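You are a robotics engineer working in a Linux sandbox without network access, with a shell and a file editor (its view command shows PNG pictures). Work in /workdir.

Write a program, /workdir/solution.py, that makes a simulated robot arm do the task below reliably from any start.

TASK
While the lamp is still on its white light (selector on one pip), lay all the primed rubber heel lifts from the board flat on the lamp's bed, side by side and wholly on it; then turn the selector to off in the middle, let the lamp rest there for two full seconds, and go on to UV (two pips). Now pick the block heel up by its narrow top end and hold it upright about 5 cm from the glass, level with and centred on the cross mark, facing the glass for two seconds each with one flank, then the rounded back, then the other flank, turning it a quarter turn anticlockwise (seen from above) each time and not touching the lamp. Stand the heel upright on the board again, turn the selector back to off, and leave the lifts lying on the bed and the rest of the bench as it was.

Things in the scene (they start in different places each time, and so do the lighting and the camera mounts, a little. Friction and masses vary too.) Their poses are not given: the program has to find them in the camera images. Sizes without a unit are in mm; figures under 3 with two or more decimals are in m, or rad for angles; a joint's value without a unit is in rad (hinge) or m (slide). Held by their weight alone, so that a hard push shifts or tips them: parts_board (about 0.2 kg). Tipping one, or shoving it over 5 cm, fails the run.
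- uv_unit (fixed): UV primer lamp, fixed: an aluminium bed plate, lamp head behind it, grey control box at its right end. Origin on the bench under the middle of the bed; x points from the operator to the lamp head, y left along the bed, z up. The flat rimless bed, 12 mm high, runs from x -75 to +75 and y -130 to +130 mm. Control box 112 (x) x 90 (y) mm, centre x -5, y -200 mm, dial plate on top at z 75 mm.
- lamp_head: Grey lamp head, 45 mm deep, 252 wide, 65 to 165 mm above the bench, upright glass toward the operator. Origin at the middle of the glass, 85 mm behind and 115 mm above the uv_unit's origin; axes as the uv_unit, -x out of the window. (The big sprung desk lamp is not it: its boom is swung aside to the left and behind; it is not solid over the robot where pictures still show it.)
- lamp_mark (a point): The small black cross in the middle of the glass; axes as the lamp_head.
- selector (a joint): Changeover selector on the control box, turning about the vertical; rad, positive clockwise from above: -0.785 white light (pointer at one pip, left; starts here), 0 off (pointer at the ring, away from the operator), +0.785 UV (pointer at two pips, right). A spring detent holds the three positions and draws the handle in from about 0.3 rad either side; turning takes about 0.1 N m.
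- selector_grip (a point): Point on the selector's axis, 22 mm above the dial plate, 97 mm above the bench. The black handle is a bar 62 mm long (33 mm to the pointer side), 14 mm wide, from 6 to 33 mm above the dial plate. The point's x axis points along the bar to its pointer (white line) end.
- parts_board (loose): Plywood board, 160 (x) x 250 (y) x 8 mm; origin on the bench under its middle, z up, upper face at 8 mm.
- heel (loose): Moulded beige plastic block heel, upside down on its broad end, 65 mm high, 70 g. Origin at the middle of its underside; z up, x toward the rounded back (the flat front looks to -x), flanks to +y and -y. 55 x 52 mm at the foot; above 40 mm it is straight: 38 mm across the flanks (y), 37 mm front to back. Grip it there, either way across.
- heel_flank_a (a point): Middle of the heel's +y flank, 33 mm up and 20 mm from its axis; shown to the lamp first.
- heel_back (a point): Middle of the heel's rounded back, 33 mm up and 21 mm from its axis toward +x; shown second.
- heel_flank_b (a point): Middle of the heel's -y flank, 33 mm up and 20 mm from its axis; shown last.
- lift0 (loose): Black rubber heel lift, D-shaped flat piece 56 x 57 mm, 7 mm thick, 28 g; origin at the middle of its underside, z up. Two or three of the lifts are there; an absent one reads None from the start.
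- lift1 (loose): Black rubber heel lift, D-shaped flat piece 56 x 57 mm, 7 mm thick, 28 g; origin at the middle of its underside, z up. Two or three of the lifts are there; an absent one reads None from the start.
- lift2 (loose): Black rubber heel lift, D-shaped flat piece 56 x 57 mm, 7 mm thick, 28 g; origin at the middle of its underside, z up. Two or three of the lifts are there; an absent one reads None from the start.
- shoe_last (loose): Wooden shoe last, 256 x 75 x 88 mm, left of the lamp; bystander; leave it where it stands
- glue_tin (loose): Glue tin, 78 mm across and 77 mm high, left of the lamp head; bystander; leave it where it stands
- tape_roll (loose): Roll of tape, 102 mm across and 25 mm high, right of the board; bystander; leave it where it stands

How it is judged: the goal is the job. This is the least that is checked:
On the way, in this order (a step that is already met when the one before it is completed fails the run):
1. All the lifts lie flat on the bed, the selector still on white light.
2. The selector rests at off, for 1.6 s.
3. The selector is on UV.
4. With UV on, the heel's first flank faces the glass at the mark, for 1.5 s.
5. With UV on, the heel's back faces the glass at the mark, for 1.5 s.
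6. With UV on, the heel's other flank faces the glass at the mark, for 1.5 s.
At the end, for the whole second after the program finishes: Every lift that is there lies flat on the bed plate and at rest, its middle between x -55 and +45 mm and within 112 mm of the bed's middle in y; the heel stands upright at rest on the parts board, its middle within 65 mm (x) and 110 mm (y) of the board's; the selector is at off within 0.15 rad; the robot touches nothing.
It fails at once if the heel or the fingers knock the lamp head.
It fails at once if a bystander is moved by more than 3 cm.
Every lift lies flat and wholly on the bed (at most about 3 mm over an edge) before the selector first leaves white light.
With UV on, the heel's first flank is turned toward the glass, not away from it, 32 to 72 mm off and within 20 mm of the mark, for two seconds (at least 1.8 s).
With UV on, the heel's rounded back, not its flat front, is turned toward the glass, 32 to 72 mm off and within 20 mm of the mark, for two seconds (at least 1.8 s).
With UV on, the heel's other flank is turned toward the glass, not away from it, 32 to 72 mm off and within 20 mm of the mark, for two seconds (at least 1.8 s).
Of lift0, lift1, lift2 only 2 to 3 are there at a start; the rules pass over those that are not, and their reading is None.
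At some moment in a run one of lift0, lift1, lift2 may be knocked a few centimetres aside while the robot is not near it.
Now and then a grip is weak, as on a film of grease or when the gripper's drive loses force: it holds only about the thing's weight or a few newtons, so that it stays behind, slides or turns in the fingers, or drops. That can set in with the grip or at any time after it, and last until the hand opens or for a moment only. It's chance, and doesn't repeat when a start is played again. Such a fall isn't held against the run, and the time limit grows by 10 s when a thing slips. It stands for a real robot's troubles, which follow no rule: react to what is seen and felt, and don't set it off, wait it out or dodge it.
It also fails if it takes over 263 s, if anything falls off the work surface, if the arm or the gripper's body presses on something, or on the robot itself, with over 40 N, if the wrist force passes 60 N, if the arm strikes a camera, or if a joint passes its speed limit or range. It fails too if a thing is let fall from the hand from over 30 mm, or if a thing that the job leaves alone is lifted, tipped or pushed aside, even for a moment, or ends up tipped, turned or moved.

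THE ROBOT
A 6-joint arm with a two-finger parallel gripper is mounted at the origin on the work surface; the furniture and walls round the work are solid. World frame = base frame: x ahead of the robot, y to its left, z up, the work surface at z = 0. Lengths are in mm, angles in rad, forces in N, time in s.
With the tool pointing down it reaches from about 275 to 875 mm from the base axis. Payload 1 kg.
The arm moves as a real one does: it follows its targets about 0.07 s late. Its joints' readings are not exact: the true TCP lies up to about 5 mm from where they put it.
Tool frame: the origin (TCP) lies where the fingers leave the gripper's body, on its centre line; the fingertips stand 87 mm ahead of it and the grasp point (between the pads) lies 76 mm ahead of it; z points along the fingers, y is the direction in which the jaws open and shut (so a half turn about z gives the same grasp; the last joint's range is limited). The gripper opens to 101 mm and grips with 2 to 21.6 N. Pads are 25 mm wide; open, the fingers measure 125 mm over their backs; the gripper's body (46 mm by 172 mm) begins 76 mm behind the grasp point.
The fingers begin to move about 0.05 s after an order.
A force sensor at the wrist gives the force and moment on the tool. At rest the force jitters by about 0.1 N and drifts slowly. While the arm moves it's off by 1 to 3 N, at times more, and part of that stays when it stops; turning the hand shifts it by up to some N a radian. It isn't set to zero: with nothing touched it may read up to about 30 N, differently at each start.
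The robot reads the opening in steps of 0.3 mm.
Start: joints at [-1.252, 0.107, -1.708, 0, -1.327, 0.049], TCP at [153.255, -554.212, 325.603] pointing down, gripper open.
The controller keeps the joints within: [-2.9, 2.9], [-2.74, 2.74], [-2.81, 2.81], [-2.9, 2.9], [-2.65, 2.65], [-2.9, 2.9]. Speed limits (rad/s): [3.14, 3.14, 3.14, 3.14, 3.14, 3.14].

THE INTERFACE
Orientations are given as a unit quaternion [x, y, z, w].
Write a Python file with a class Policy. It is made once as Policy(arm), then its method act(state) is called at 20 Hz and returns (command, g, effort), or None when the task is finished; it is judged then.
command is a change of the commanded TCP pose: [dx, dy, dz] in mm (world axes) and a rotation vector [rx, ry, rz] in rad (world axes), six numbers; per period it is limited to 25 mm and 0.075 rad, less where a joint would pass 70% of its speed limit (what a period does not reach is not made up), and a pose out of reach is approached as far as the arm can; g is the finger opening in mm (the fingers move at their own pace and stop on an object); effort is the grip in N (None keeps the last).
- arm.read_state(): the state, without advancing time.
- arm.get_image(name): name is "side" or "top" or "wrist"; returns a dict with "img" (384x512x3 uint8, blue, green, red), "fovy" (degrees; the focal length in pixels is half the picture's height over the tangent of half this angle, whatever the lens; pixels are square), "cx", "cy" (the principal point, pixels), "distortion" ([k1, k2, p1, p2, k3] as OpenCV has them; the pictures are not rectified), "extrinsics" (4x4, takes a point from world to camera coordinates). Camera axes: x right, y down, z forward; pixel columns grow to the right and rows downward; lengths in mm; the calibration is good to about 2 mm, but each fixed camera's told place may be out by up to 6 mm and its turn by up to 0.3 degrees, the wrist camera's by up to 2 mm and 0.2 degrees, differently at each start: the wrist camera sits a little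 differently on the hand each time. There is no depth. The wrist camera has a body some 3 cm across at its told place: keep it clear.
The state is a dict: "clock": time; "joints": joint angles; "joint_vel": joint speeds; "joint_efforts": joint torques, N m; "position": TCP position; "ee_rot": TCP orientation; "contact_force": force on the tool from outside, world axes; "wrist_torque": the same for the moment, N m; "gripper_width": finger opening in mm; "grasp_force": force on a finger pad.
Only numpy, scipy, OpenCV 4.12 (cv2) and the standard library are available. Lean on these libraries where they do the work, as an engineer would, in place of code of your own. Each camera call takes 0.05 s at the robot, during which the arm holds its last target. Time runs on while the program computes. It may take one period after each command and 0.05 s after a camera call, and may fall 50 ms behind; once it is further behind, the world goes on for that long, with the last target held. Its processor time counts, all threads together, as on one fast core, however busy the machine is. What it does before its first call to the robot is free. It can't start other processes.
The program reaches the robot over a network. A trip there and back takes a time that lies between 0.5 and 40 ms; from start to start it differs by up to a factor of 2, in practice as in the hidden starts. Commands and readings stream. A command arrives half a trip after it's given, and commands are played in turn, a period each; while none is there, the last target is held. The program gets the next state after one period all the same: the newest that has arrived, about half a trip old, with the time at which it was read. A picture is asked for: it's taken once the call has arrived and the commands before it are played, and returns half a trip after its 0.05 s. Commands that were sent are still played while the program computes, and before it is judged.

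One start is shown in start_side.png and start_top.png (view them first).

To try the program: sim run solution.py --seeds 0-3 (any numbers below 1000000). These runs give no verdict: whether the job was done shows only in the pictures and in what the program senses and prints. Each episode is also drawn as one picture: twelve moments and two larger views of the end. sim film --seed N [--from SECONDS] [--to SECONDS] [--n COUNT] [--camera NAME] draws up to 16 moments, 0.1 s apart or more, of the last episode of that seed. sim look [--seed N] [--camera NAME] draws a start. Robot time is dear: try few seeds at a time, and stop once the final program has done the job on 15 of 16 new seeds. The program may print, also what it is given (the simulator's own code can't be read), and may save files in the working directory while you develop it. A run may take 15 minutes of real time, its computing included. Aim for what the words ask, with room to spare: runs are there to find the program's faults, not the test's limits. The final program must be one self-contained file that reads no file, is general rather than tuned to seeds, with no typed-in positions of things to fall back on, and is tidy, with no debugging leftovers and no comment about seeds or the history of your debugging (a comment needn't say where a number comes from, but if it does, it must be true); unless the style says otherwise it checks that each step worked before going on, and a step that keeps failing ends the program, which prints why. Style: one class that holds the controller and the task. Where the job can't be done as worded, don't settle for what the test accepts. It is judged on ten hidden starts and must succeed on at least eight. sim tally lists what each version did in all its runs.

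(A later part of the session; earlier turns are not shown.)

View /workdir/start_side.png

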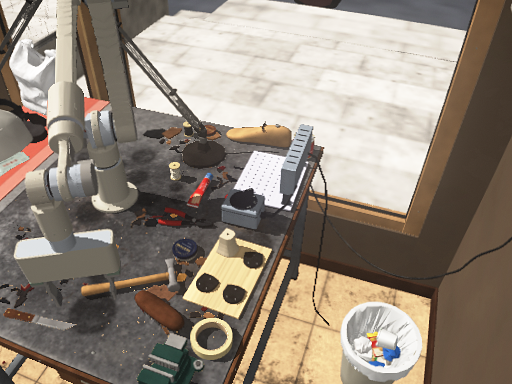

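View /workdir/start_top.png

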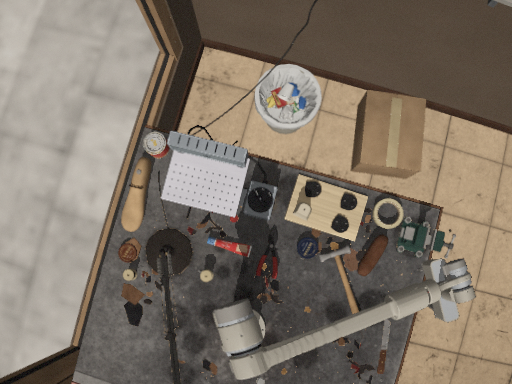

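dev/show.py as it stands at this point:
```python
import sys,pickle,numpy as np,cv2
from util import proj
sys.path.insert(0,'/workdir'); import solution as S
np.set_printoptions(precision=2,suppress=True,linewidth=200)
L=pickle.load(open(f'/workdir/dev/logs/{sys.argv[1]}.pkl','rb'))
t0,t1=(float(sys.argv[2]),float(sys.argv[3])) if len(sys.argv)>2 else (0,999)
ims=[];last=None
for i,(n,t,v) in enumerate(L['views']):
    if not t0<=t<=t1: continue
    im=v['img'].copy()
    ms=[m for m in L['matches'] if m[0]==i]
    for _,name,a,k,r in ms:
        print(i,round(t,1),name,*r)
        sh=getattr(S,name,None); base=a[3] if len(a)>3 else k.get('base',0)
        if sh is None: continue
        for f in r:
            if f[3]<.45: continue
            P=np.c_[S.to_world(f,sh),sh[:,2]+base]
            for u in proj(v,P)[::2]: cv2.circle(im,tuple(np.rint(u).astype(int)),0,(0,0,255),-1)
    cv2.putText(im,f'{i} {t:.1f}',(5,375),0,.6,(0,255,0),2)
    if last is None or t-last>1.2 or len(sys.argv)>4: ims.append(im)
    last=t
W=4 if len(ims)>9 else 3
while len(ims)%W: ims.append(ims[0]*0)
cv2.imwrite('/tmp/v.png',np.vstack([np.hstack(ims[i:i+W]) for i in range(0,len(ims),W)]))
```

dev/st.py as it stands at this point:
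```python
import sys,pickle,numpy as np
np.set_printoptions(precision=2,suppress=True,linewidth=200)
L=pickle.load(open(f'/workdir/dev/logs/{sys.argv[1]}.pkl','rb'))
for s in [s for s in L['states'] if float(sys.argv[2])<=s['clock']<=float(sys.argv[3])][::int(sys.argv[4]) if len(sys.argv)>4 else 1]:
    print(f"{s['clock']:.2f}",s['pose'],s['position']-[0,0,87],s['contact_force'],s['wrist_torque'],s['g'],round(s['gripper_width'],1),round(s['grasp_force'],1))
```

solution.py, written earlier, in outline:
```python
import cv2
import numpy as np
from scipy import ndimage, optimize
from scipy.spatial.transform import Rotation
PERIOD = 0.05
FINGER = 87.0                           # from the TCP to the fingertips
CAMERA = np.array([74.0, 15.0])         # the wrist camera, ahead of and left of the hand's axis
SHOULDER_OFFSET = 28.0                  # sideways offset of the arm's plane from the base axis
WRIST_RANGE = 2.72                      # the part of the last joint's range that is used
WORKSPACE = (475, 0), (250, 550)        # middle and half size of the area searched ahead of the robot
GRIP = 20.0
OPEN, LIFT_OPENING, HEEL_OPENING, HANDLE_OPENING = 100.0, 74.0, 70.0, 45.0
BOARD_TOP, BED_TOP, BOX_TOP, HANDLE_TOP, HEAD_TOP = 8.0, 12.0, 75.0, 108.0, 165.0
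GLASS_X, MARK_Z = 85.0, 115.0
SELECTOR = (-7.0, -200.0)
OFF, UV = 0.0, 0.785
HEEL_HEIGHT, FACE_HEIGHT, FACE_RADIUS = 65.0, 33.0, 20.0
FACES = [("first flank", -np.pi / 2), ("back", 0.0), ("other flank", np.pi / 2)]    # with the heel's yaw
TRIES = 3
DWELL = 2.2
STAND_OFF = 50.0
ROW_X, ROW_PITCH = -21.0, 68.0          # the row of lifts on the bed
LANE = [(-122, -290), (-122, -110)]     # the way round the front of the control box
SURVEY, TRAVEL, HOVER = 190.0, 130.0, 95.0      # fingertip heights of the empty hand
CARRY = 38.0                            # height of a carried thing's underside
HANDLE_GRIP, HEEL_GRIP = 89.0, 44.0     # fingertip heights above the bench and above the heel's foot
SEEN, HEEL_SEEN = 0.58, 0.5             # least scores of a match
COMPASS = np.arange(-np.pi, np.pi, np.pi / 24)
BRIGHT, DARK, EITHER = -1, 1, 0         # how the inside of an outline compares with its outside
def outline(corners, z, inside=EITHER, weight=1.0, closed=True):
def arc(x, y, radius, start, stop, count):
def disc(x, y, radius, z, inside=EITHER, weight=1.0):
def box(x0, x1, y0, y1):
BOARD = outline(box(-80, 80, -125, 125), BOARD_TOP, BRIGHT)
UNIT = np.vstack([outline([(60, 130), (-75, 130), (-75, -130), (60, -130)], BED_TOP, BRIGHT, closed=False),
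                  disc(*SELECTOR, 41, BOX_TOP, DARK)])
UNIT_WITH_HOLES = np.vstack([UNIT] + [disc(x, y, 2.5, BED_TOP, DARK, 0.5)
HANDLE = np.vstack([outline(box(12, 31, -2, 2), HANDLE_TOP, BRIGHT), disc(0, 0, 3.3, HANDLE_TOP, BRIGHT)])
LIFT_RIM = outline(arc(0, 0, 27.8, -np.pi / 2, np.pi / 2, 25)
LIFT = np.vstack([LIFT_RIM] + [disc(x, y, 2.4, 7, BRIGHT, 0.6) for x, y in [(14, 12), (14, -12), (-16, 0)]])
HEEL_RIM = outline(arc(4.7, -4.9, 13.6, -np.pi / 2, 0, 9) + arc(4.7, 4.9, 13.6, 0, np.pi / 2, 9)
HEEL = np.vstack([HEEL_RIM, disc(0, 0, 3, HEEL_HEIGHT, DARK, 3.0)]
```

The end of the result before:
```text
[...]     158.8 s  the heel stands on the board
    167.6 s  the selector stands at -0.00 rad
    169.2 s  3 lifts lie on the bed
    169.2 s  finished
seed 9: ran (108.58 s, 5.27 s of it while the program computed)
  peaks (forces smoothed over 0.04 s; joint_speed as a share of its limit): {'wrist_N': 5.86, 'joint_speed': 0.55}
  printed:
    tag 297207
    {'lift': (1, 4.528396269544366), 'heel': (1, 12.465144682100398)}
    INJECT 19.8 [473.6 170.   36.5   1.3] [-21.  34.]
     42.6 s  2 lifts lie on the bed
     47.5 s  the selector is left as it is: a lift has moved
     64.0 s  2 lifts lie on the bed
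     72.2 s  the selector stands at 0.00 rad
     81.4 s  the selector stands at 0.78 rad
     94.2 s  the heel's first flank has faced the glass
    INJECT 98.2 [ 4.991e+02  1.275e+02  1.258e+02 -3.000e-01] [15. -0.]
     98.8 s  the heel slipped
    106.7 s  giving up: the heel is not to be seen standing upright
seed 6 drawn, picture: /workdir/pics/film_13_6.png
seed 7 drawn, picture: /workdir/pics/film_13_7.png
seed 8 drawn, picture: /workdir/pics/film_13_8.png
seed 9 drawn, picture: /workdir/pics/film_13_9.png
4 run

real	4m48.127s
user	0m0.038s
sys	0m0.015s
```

```bash
cd /workdir/dev; python3 show.py 314338 14 92 | cut -c1-170; cp /tmp/v.png /tmp/v6.png; python3 show.py 420807 12 96| cut -c1-170; cp /tmp/v.png /tmp/v7.png;python3 show.py 297207 97 110 1| cut -c1-170; cp /tmp/v.png /tmp/v9.png; python3 st.py 420807 75 81 4
```

View /tmp/v6.png

View /tmp/v7.png

View /tmp/v9.png

```text
7 20.8 LIFT [581.63 291.22   1.87   0.45] [468.94 -26.96  -1.9    0.41] [369.79 145.96   2.9    0.38] [384.53 -11.34   1.23   0.38]
8 23.3 LIFT [ 351.69 -318.34   -1.58    0.91] [ 367.01 -218.65   -1.81    0.91] [ 482.51 -165.79   -2.68    0.45] [ 285.3  -469.67   -0.56    0.42]
9 24.7 LIFT [ 368.64 -218.18   -1.83    0.88]
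10 39.6 LIFT [467.41 204.91  -0.25   0.9 ] [581.36 289.62  -2.39   0.43] [468.69 -26.13   2.54   0.43] [384.08 -11.75   1.26   0.39]
11 42.0 LIFT [ 351.73 -318.36   -1.57    0.91] [ 482.13 -165.59   -2.69    0.45] [ 282.1  -303.55    2.11    0.4 ] [ 285.   -469.41   -0.56    0.37]
12 43.7 LIFT [ 352.16 -317.99   -1.58    0.86]
13 56.5 LIFT [449.12 141.11  -0.27   0.9 ] [467.43 204.92  -0.25   0.91] [581.39 289.85  -2.39   0.43] [468.34 -26.95  -1.83   0.42]
14 59.4 LIFT [ 482.09 -165.61   -2.69    0.46] [ 282.26 -304.13    2.12    0.41] [ 285.14 -469.35   -0.57    0.41] [ 424.   -362.73   -0.67    0.42]
15 61.9 LIFT [449.3  141.49  -0.27   0.79] [468.29 207.73  -0.24   0.75] [318.9   93.07   2.31   0.38] [364.92 146.22  -3.2    0.42]
16 63.8 LIFT [ 285.28 -122.29   -2.37    0.58] [ 207.06 -297.5     1.89    0.43] [ 256.57 -210.05   -1.18    0.37] [ 430.07 -154.      2.85    0.37]
17 65.7 LIFT [ 286.92 -121.88   -2.41    0.41]
18 68.1 LIFT [449.1  141.1   -0.26   0.9 ] [467.43 204.87  -0.26   0.9 ] [581.69 291.     1.83   0.47] [468.38 -26.94  -1.84   0.42]
19 70.5 LIFT [ 482.43 -165.53   -2.69    0.45] [ 285.12 -306.29    0.37    0.43] [ 285.16 -469.49   -0.56    0.41] [ 424.1  -362.81   -0.67    0.41]
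20 73.0 LIFT [449.31 141.45  -0.27   0.79] [468.35 207.63  -0.25   0.75] [365.06 146.26  -3.22   0.41] [318.89  92.72   2.3    0.37]
21 75.0 LIFT [ 285.58 -122.12   -2.39    0.59] [ 207.14 -297.41    1.89    0.42] [ 429.88 -154.01    2.85    0.39] [ 256.59 -210.07   -1.18    0.36]
22 76.9 LIFT [ 287.93 -121.53   -2.4     0.42]
23 79.2 LIFT [449.08 141.12  -0.27   0.9 ] [467.42 204.89  -0.25   0.9 ] [468.64 -26.25   2.6    0.43] [581.17 290.53  -2.44   0.4 ]
24 81.7 LIFT [ 482.24 -165.28   -2.73    0.46] [ 285.11 -306.08    0.37    0.43] [ 285.22 -469.27   -0.57    0.4 ] [ 424.06 -362.81   -0.67    0.42]
25 84.2 LIFT [449.23 141.48  -0.27   0.79] [468.35 207.63  -0.25   0.75] [365.1  146.23  -3.26   0.4 ] [318.85  92.7    2.31   0.37]
26 86.2 LIFT [ 285.48 -122.23   -2.39    0.58] [ 207.06 -297.37    1.89    0.42] [ 256.58 -210.17   -1.18    0.36] [ 430.35 -154.35    2.86    0.35]
27 88.0 LIFT [194.82  69.49  -0.08   0.49] [ 286.46 -125.48   -2.79    0.46] [204.07   2.78   2.57   0.46] [296.98 -11.25  -0.02   0.38]
28 89.5 LIFT [452.1  141.13  -0.27   0.73] [471.3  207.72  -0.24   0.69] [364.79 146.7   -3.14   0.38] [319.52  92.65   2.33   0.35]
5 12.0 LIFT [ 373.63 -203.03   -1.83    0.9 ] [ 447.49 -216.31   -1.93    0.9 ] [ 434.05 -350.52   -1.64    0.89] [ 350.93 -340.81   -0.83    0.48]
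6 13.4 LIFT [ 375.53 -202.07   -1.86    0.88]
7 20.4 LIFT [370.21 147.85   2.95   0.42] [534.62 323.51  -2.1    0.41] [391.36 240.05   2.7    0.42] [461.    -7.12  -3.1    0.41]
8 23.0 LIFT [ 378.05 -195.14   -1.78    0.9 ] [ 447.49 -216.34   -1.93    0.9 ] [ 434.04 -350.47   -1.64    0.89] [ 351.   -341.04   -0.87    0.48]
9 24.5 LIFT [ 450.36 -216.31   -1.93    0.88]
10 34.4 LIFT [347.59  86.62   0.01   0.42] [391.44 240.13   2.7    0.43] [534.88 328.38   2.34   0.42] [370.28 148.08   2.99   0.4 ]
11 36.8 LIFT [ 378.02 -195.18   -1.78    0.89] [ 434.08 -350.46   -1.64    0.89] [ 351.03 -341.01   -0.87    0.49] [ 314.72 -165.76    2.88    0.4 ]
12 38.2 LIFT [ 380.14 -194.26   -1.78    0.88]
13 53.0 LIFT [468.8  224.35  -0.25   0.9 ] [346.83  85.97  -0.02   0.44] [563.38  36.15   1.39   0.45] [534.33 323.59  -2.1    0.42]
14 55.4 LIFT [ 434.09 -350.56   -1.64    0.89] [ 351.   -340.59   -0.84    0.48] [ 509.58 -410.05    1.35    0.41] [ 317.77 -164.63    2.59    0.4 ]
15 56.8 LIFT [ 434.52 -351.13   -1.64    0.89]
16 70.6 LIFT [468.78 224.33  -0.25   0.9 ] [453.71 158.62  -0.24   0.89] [563.1   36.94  -0.15   0.49] [347.41  86.65   0.01   0.43]
17 73.0 LIFT [ 351.07 -340.56   -0.84    0.47] [ 317.88 -164.79    2.6     0.4 ] [ 509.41 -412.1    -0.29    0.4 ] [ 485.6  -145.16    1.46    0.41]
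18 75.4 LIFT [453.79 158.91  -0.24   0.83] [469.53 227.31  -0.24   0.79] [327.57  84.48  -3.1    0.6 ] [381.04 139.82  -1.03   0.42]
19 77.6 LIFT [326.73  83.89  -3.12   0.72]
20 84.2 LIFT [468.87 224.36  -0.24   0.9 ] [453.75 158.6   -0.23   0.89] [605.01 209.34  -0.27   0.44] [534.65 323.32  -2.09   0.42]
21 86.6 LIFT [ 350.88 -340.69   -0.85    0.48] [ 314.85 -165.58    2.88    0.39] [ 485.29 -145.2     1.46    0.42] [ 288.13 -327.25   -1.74    0.4 ]
22 89.1 LIFT [453.82 158.94  -0.23   0.82] [469.54 227.27  -0.24   0.8 ] [327.21  84.24  -3.08   0.63] [381.22 140.18  -1.04   0.41]
23 91.8 LIFT [326.79  83.9   -3.12   0.74]
30 97.0 HEEL [499.48 127.33  -0.27   0.78]
31 97.4 HEEL [499.46 127.32  -0.27   0.78]
32 97.9 HEEL [499.46 127.32  -0.27   0.78]
33 98.3 HEEL [499.47 127.33  -0.26   0.78]
34 98.7 HEEL [506.98 117.07  -0.31   0.29]
35 102.0 HEEL [518.21 122.71   1.46   0.31]
35 102.0 HEEL [518.35 122.71   1.45   0.31]
35 102.0 HEEL [519.91 124.7    3.04   0.23]
35 102.0 HEEL [520.11 124.6    4.45   0.21]
35 102.0 HEEL [518.74 122.71   5.98   0.26]
36 103.0 HEEL [422.22  57.86   1.31   0.36]
36 103.0 HEEL [422.37  57.69   1.31   0.35]
36 103.0 HEEL [422.07  58.99   2.95   0.26]
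36 103.0 HEEL [421.99  58.8    4.31   0.24]
36 103.0 HEEL [421.46  59.49   5.98   0.37]
37 104.2 HEEL [418.11 183.94   2.87   0.4 ]
37 104.2 HEEL [418.08 183.87   2.86   0.4 ]
37 104.2 HEEL [416.31 183.59   4.49   0.18]
37 104.2 HEEL [419.38 183.11   5.96   0.21]
37 104.2 HEEL [415.45 182.47   7.57   0.35]
38 105.5 HEEL [579.44 109.96  -0.28   0.4 ]
38 105.5 HEEL [579.27 109.79  -0.28   0.4 ]
38 105.5 HEEL [580.71 108.51   1.32   0.35]
38 105.5 HEEL [580.86 109.79   2.92   0.24]
38 105.5 HEEL [581.72 110.69   4.43   0.35]
39 106.7 HEEL [468.98 220.42  -0.26   0.35]
39 106.7 HEEL [468.95 220.16  -0.26   0.34]
39 106.7 HEEL [469.38 221.58   1.44   0.2 ]
39 106.7 HEEL [469.73 221.64   2.69   0.24]
39 106.7 HEEL [470.93 221.08   4.42   0.31]
75.03 [378.25 158.76 190.    -0.23] [376.1  148.29 190.3 ] [ 1.14 -2.37  0.65] [ 0.01 -0.04 -0.05] 100.0 99.8 0.0
75.22 [378.29 159.29 190.    -0.23] [377.09 159.39 189.84] [ 0.96 -3.77  0.43] [-0.07 -0.02 -0.05] 100.0 99.8 0.0
75.72 [378.15 159.09 189.84  -0.24] [377.77 159.09 189.63] [ 0.84 -3.97  0.2 ] [-0.07 -0.03 -0.06] 74.0 99.8 0.0
75.92 [373.88 152.78 184.78  -0.35] [378.   158.42 189.44] [ 1.49 -3.87 -0.19] [-0.04 -0.06 -0.04] 74.0 81.1 0.0
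76.12 [365.4  140.28 174.75  -0.56] [371.51 149.02 182.  ] [ 0.56 -3.7   1.35] [-0.07 -0.03 -0.05] 74.0 74.2 0.0
76.33 [356.78 127.56 164.55  -0.78] [362.82 136.14 171.89] [ 0.14 -3.7   1.  ] [-0.08 -0.04 -0.05] 74.0 73.9 0.0
76.53 [348.16 114.85 154.35  -1.  ] [354.25 123.37 161.87] [ 1.71 -3.86  0.57] [-0.09 -0.04 -0.05] 74.0 73.9 0.0
76.72 [339.54 102.13 144.16  -1.22] [345.7  110.64 151.85] [ 1.33 -3.32  0.21] [-0.06 -0.03 -0.03] 74.0 73.9 0.0
76.92 [331.23  89.88 132.29  -1.43] [337.13  97.92 141.8 ] [ 0.7  -4.4   0.28] [-0.08 -0.04 -0.03] 74.0 73.9 0.0
77.12 [327.65  84.59 103.91  -1.52] [330.79  87.35 126.59] [ 1.62 -4.68  0.3 ] [-0.11 -0.04 -0.03] 74.0 73.9 0.0
77.33 [327.57  84.48  95.    -1.53] [326.99  84.14  98.22] [ 0.92 -4.85 -1.32] [-0.1  -0.01 -0.02] 74.0 73.9 0.0
77.53 [327.57  84.48  95.    -1.53] [328.16  84.53  95.97] [ 1.69 -3.85  0.72] [-0.07 -0.06 -0.03] 74.0 73.9 0.0
77.80 [327.49  84.42  91.53  -1.53] [327.58  84.42  95.25] [ 1.62 -4.08  0.25] [-0.09 -0.04 -0.03] 74.0 73.9 0.0
78.00 [326.88  83.99  55.05  -1.54] [328.91  84.86  84.83] [ 1.7  -4.23  3.08] [-0.08 -0.05 -0.02] 74.0 73.9 0.0
78.20 [326.73  83.89  30.59  -1.55] [325.31  83.65  40.85] [ 1.4  -4.8  -0.47] [-0.09 -0.01 -0.02] 74.0 73.9 0.0
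78.40 [326.73  83.89  30.    -1.55] [326.14  83.92  29.21] [ 0.78 -4.47  0.76] [-0.08 -0.05 -0.03] 74.0 73.9 0.0
78.60 [326.73  83.89  29.    -1.55] [326.31  83.93  29.6 ] [ 1.83 -4.36  0.07] [-0.08 -0.04 -0.02] 74.0 73.9 0.0
78.80 [326.73  83.89  27.    -1.55] [326.8   84.02  28.67] [ 0.91 -4.54  0.73] [-0.08 -0.03 -0.03] 74.0 73.9 0.0
79.00 [326.73  83.89  25.    -1.55] [326.64  83.93  26.4 ] [ 1.16 -4.24  0.03] [-0.09 -0.04 -0.02] 74.0 73.9 0.0
79.20 [326.73  83.89  25.73  -1.55] [326.64  83.94  24.93] [ 0.45 -4.37  3.78] [-0.06  0.29 -0.02] 74.0 73.9 1.7
79.40 [326.73  83.89  25.73  -1.55] [326.52  83.87  25.14] [ 1.06 -4.43  1.73] [-0.06  0.08 -0.03] 74.0 73.9 0.7
79.60 [326.73  83.89  25.73  -1.55] [326.46  83.86  25.18] [ 1.26 -4.17  1.45] [-0.04 -0.01 -0.03] 74.0 73.9 0.6
79.80 [326.73  83.89  25.73  -1.55] [325.85  83.62  24.81] [ 1.53 -4.08  0.07] [-0.08 -0.06 -0.03] 0.0 68.2 0.0
80.00 [326.73  83.89  25.73  -1.55] [325.61  83.54  24.7 ] [ 1.74 -4.21  0.16] [-0.07 -0.05 -0.02] 0.0 41.0 0.0
80.20 [326.73  83.89  25.73  -1.55] [325.59  83.54  24.76] [ 1.55 -4.03  0.3 ] [-0.08 -0.04 -0.02] 0.0 12.2 0.0
80.40 [326.73  83.89  25.73  -1.55] [325.55  83.53  24.77] [ 1.57 -4.08  0.3 ] [-0.08 -0.04 -0.02] 0.0 0.3 0.0
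80.60 [326.73  83.89  25.73  -1.55] [325.54  83.53  24.76] [ 1.65 -4.21  0.25] [-0.09 -0.05 -0.02] 74.0 0.3 0.0
80.80 [326.73  83.89  25.73  -1.55] [325.53  83.52  24.75] [ 1.39 -4.09  0.28] [-0.09 -0.04 -0.03] 74.0 19.4 0.0
81.00 [326.73  83.89  25.73  -1.55] [325.52  83.52  24.75] [ 1.57 -4.06  0.25] [-0.08 -0.05 -0.03] 74.0 47.9 0.0
```

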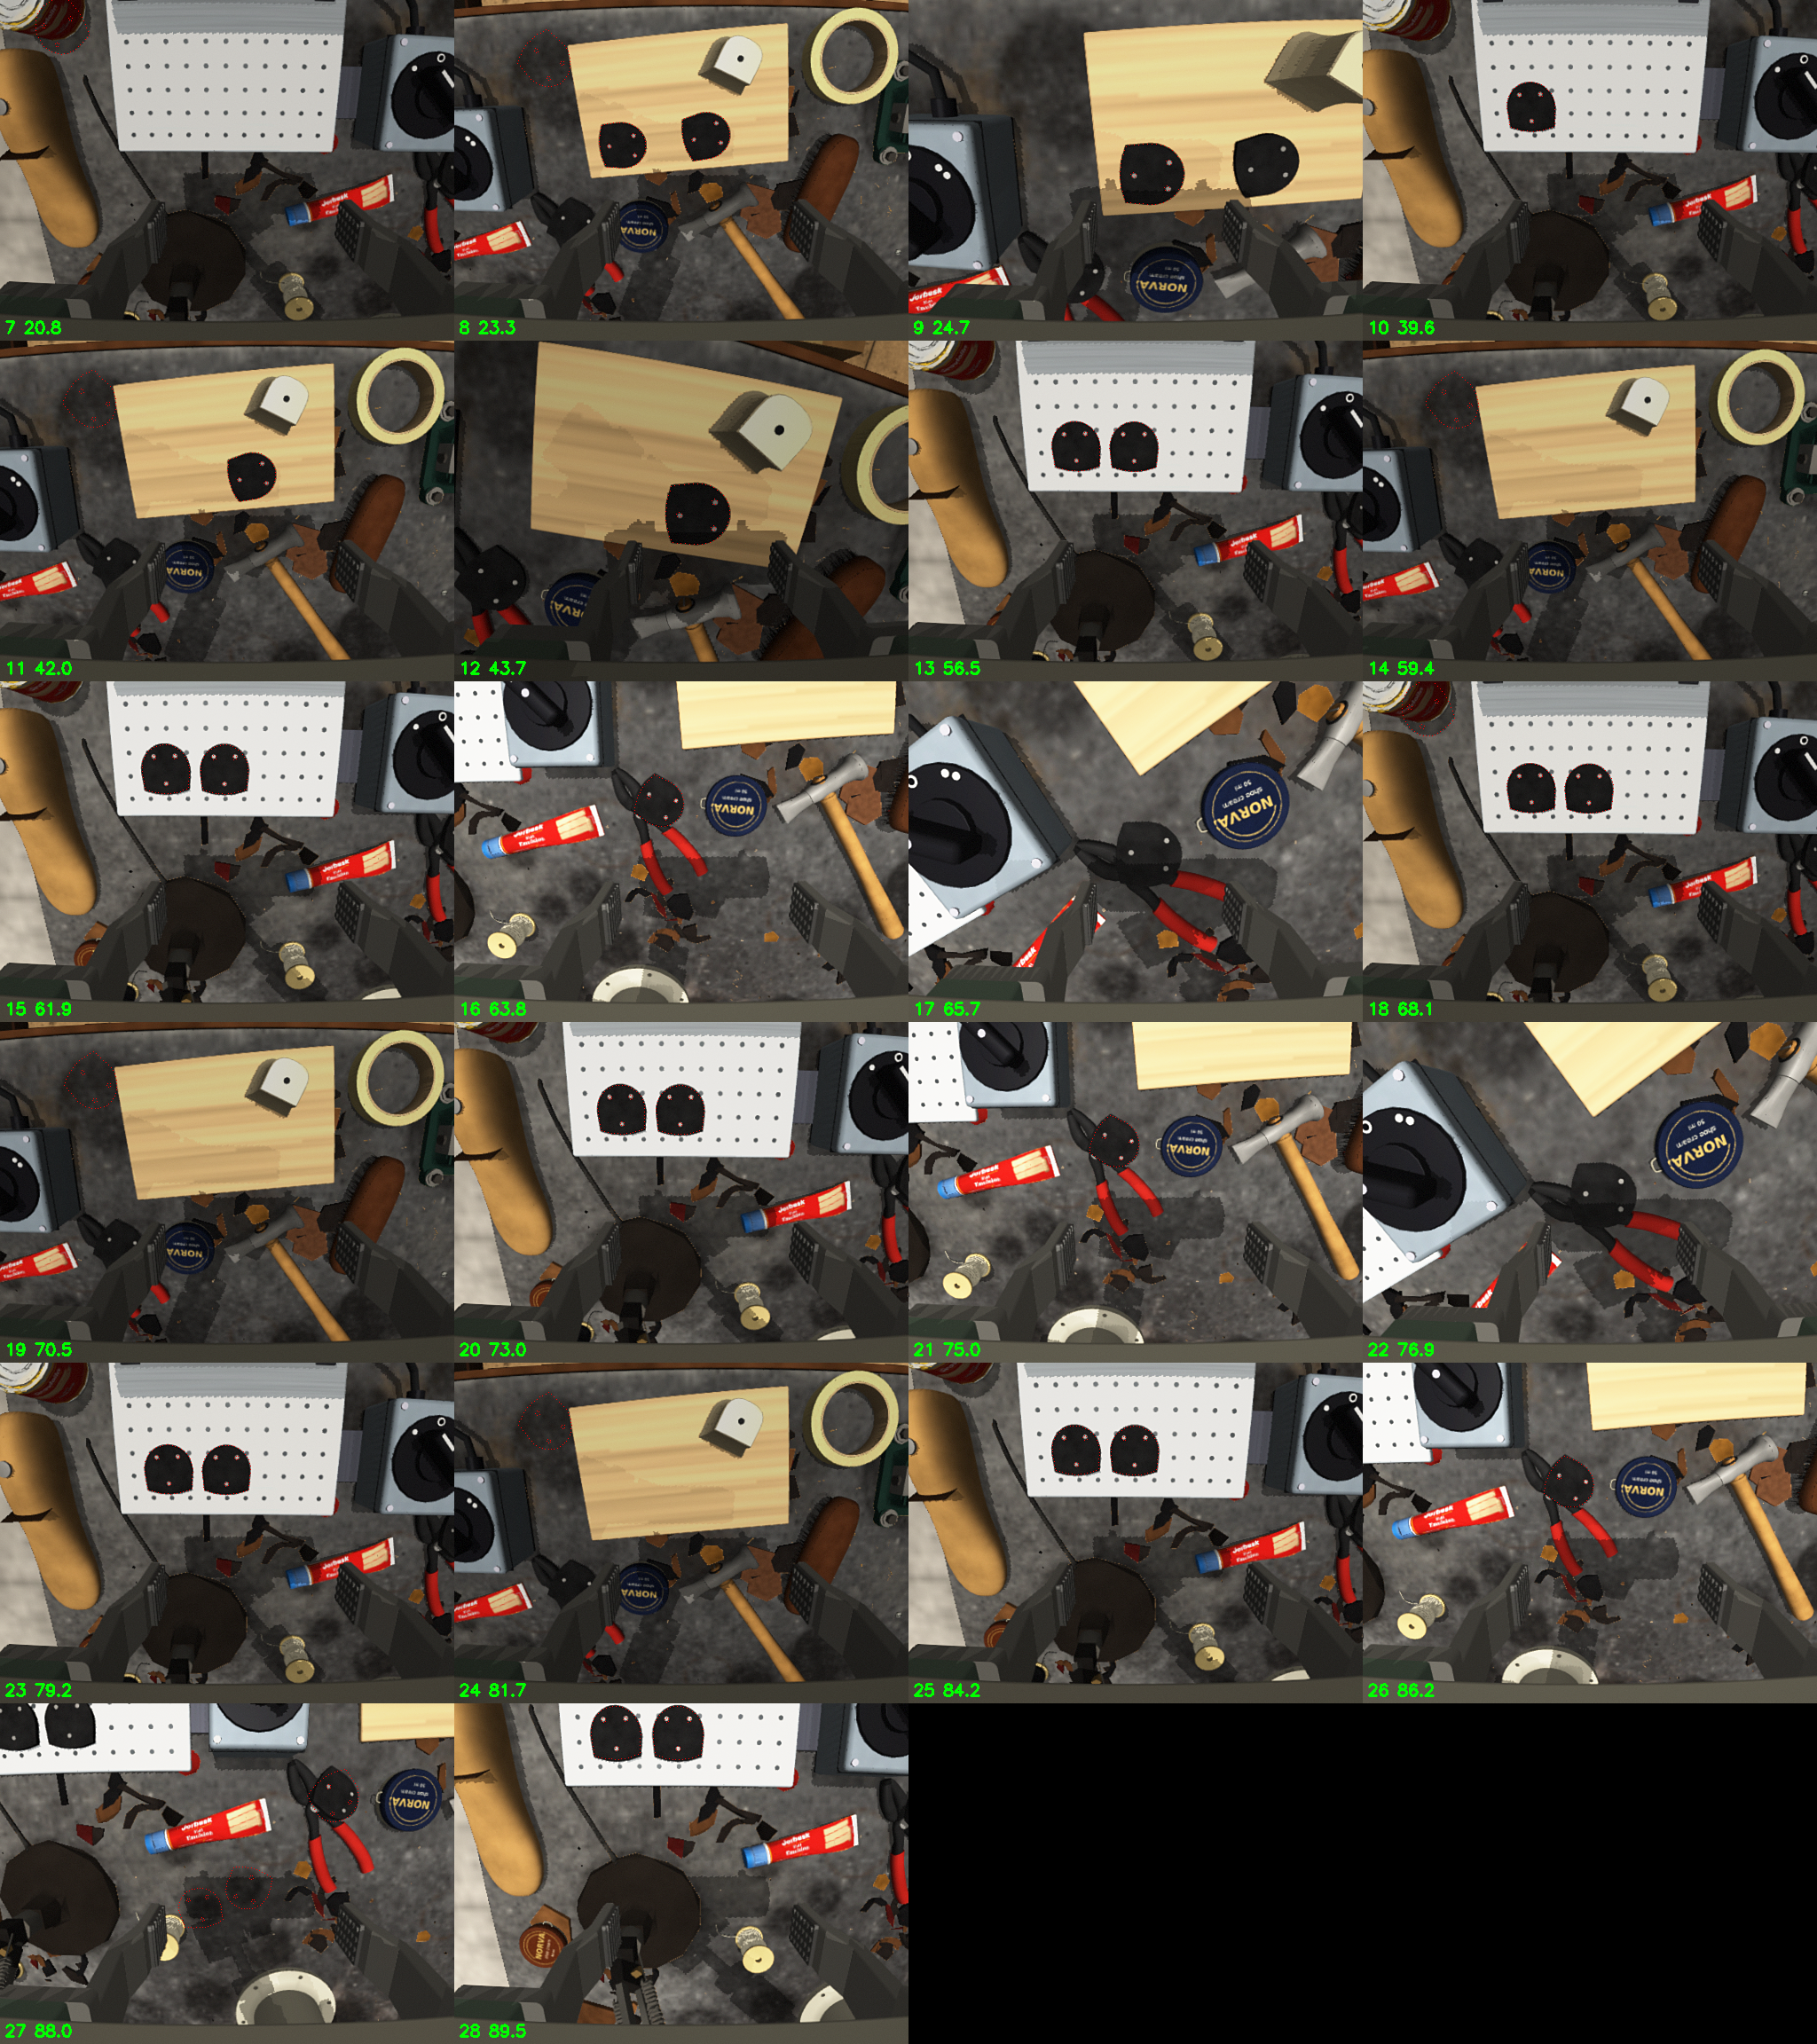

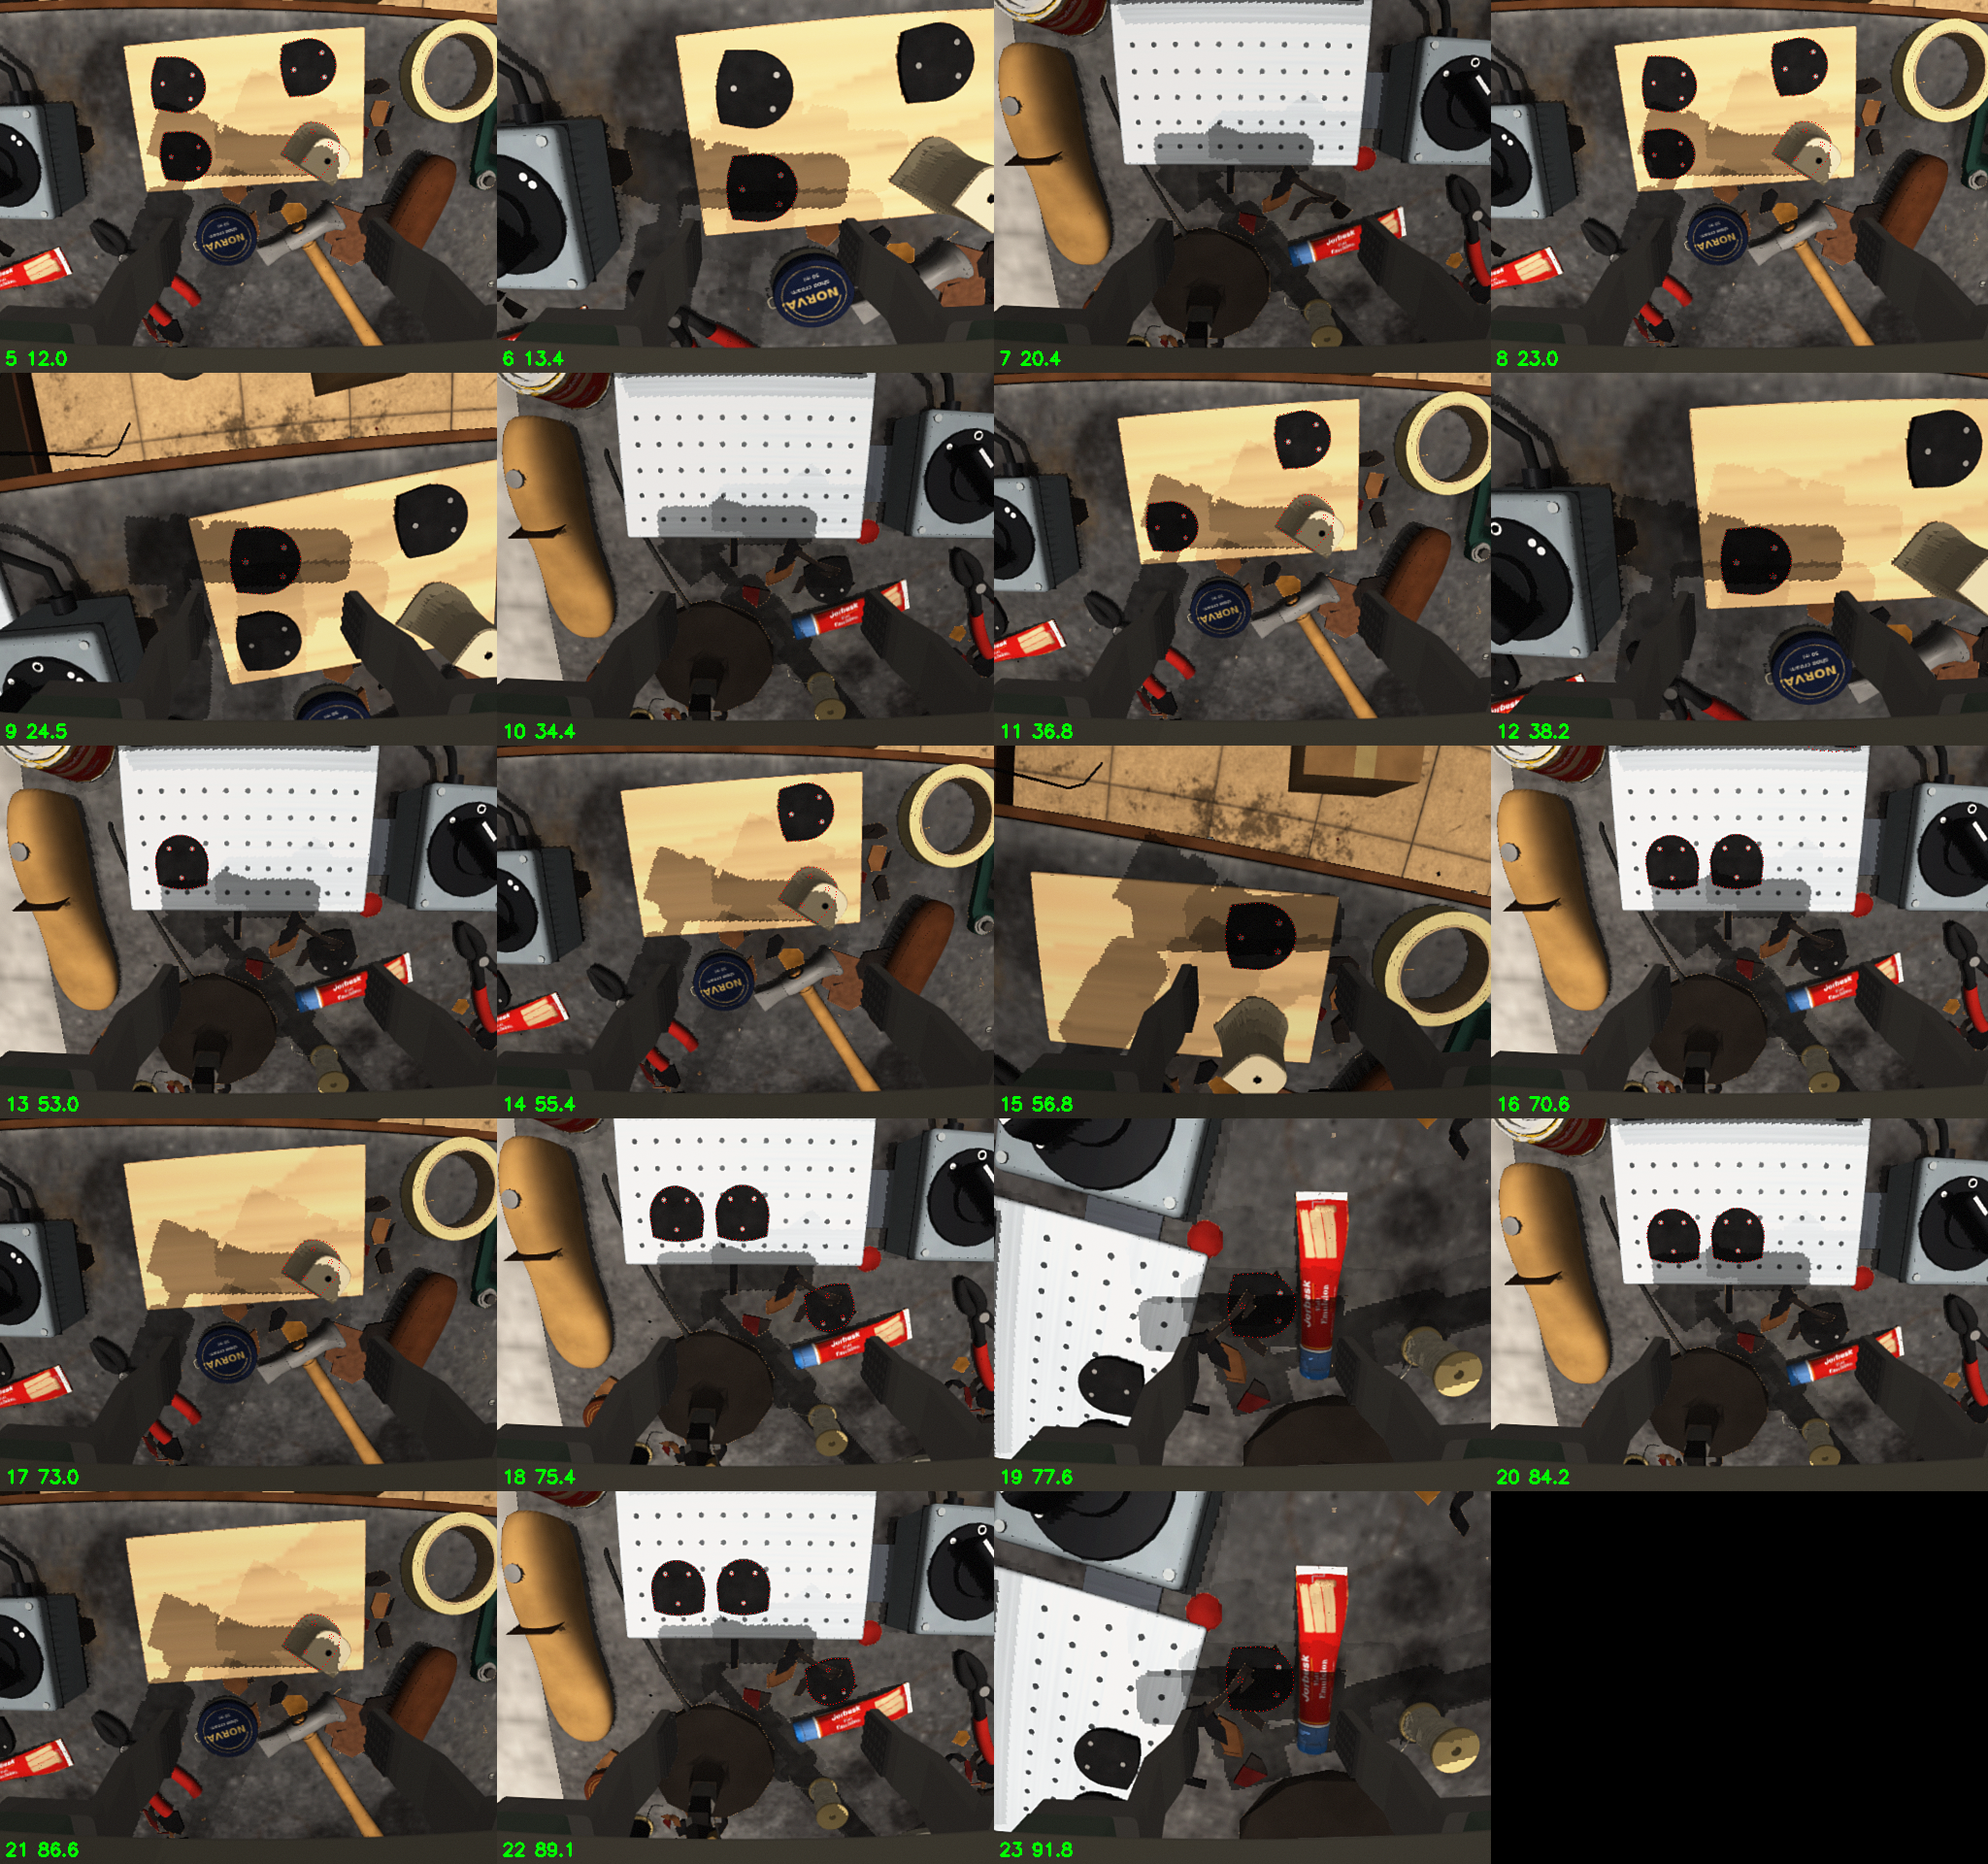

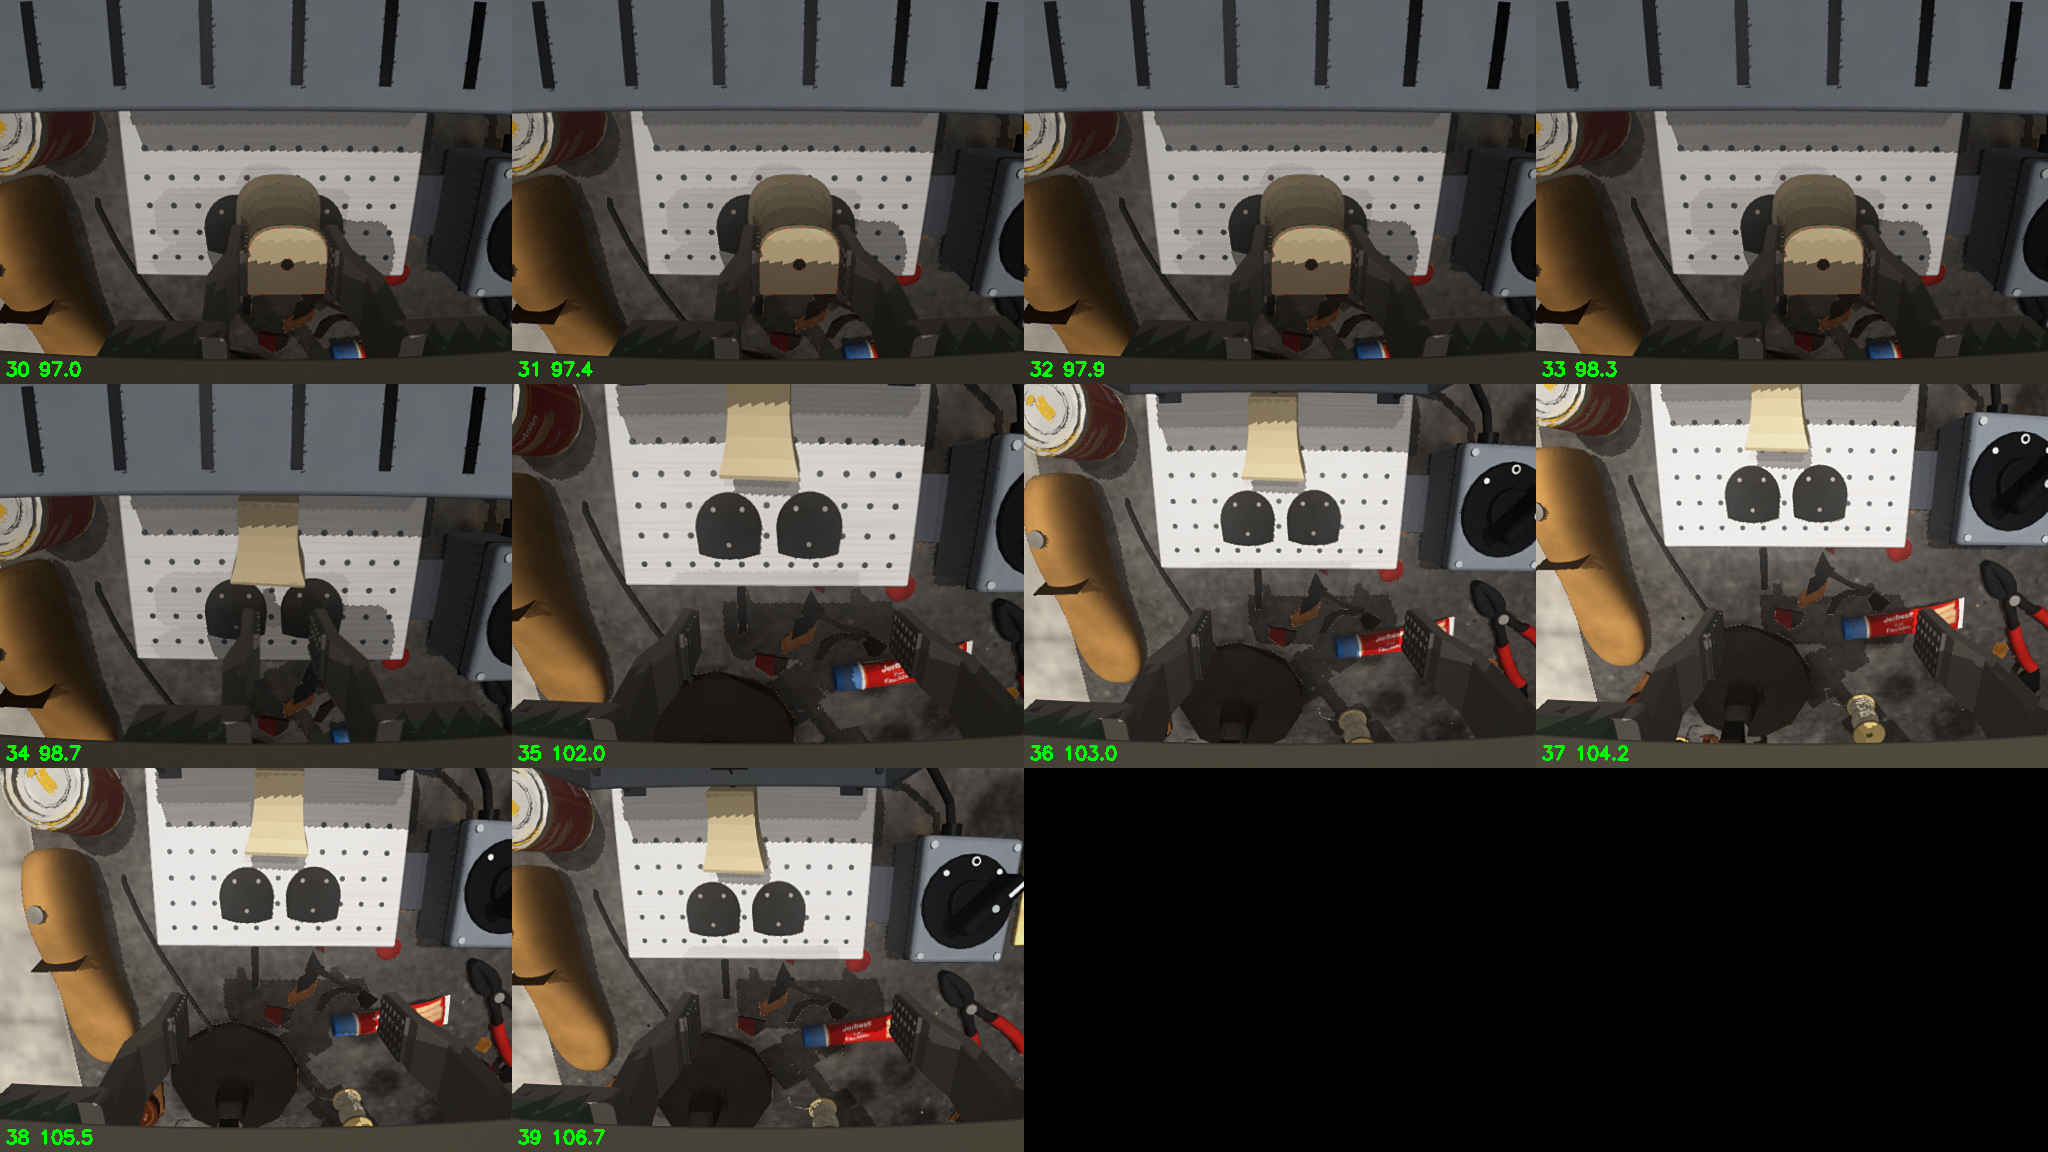

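```bash
cd /workdir/dev; python3 show.py 297207 40 65 | cut -c1-170;python3 show.py 342308 74 82 | cut -c1-170; cat > t3.py <<'E'
import sys,pickle; sys.path.insert(0,'/workdir')
from solution import *
np.set_printoptions(precision=2,suppress=True,linewidth=200)
for t,ii,p in [(314338,[16,17,27,8],(285,-122)),(420807,[18,19,10],(327,84))]:
    L=pickle.load(open(f'logs/{t}.pkl','rb'))
    for i in ii:
        for step in (1.5,2.5):
            print(t,i,step,*[match(L['views'][i][2],LIFT,p,60,COMPASS[::2],b,step=step)[0] for b in (0,8,16)])
E
python3 t3.py; cd ..; sim film --seed 8 --from 105 --to 130 --n 12 --camera wrist
```

```text
10 42.6 LIFT [455.39 104.84  -0.27   0.89] [473.51 168.23  -0.27   0.91] [583.52 276.11  -0.74   0.4 ] [467.57 -27.33  -3.19   0.39]
11 44.2 HANDLE [422.69 -57.71   0.51   0.83]
12 47.5 LIFT [480.14 173.91  -0.27   0.83] [420.07 143.91  -0.24   0.76] [449.4   38.03   1.5    0.45]
13 49.9 LIFT [473.5  168.22  -0.28   0.9 ] [415.19 138.1   -0.29   0.79] [576.76 286.22   2.01   0.41] [467.62 -27.37  -3.19   0.39]
14 52.0 LIFT [415.09 139.24  -0.3    0.75]
15 64.0 LIFT [473.48 168.25  -0.28   0.9 ] [455.48 102.23  -0.28   0.9 ] [576.34 282.47  -2.12   0.39] [459.98 -25.42  -3.14   0.38]
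16 74.7 LIFT [472.08 212.06  -0.26   0.91] [454.08 147.13  -0.27   0.9 ] [435.09  79.86  -1.85   0.87] [471.9  -23.32  -0.52   0.45]
17 76.3 HANDLE [412.93 -49.65   0.51   0.83]
18 79.7 LIFT [452.13 147.59  -0.26   0.84] [470.49 213.55  -0.25   0.83] [433.19  80.54  -1.83   0.71]
314338 16 1.5 [ 285.43 -122.09   -2.38    0.58] [ 286.61 -122.57   -2.4     0.66] [ 287.45 -123.01   -2.42    0.67]
314338 16 2.5 [ 285.88 -122.02   -2.41    0.66] [ 286.76 -122.71   -2.41    0.69] [ 287.61 -123.27   -2.43    0.69]
314338 17 1.5 [ 287.26 -121.64   -2.42    0.46] [ 288.4  -122.41   -2.41    0.56] [ 290.12 -123.08   -2.42    0.67]
314338 17 2.5 [ 286.32 -121.74   -2.41    0.52] [ 288.17 -122.16   -2.42    0.62] [ 290.   -123.21   -2.41    0.67]
314338 27 1.5 [ 286.14 -125.43   -1.12    0.45] [ 288.67 -121.3    -2.34    0.51] [ 289.51 -118.25   -2.33    0.53]
314338 27 2.5 [ 286.79 -125.2    -2.78    0.55] [ 289.14 -122.58   -1.07    0.56] [ 289.57 -118.16   -2.33    0.59]
314338 8 1.5 [ 288.85 -121.66   -1.81    0.35] [ 293.91 -107.6    -1.26    0.36] [ 294.64 -129.43   -1.74    0.36]
314338 8 2.5 [ 289.9  -102.02   -1.27    0.41] [ 293.5  -107.16   -1.27    0.39] [ 297.41 -111.42    0.44    0.39]
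420807 18 1.5 [327.72  84.58  -3.09   0.6 ] [330.4   86.21  -3.09   0.66] [333.22  87.81  -3.1    0.63]
420807 18 2.5 [327.52  84.2   -3.09   0.63] [330.41  86.17  -3.09   0.64] [333.36  87.6   -3.11   0.64]
420807 19 1.5 [326.8   83.77  -3.11   0.75] [327.55  81.34  -3.12   0.74] [328.72  78.84  -3.17   0.57]
420807 19 2.5 [326.98  83.85  -3.12   0.72] [327.97  81.31  -3.14   0.73] [328.56  78.86  -3.14   0.67]
420807 10 1.5 [327.88  84.24  -3.11   0.61] [331.17  85.71  -3.1    0.65] [334.46  87.17  -3.11   0.61]
420807 10 2.5 [327.92  84.11  -3.08   0.59] [331.53  85.91  -3.09   0.61] [334.58  87.15  -3.09   0.6 ]
picture: /workdir/pics/part_0_8.png
```

View /workdir/pics/part_0_8.png

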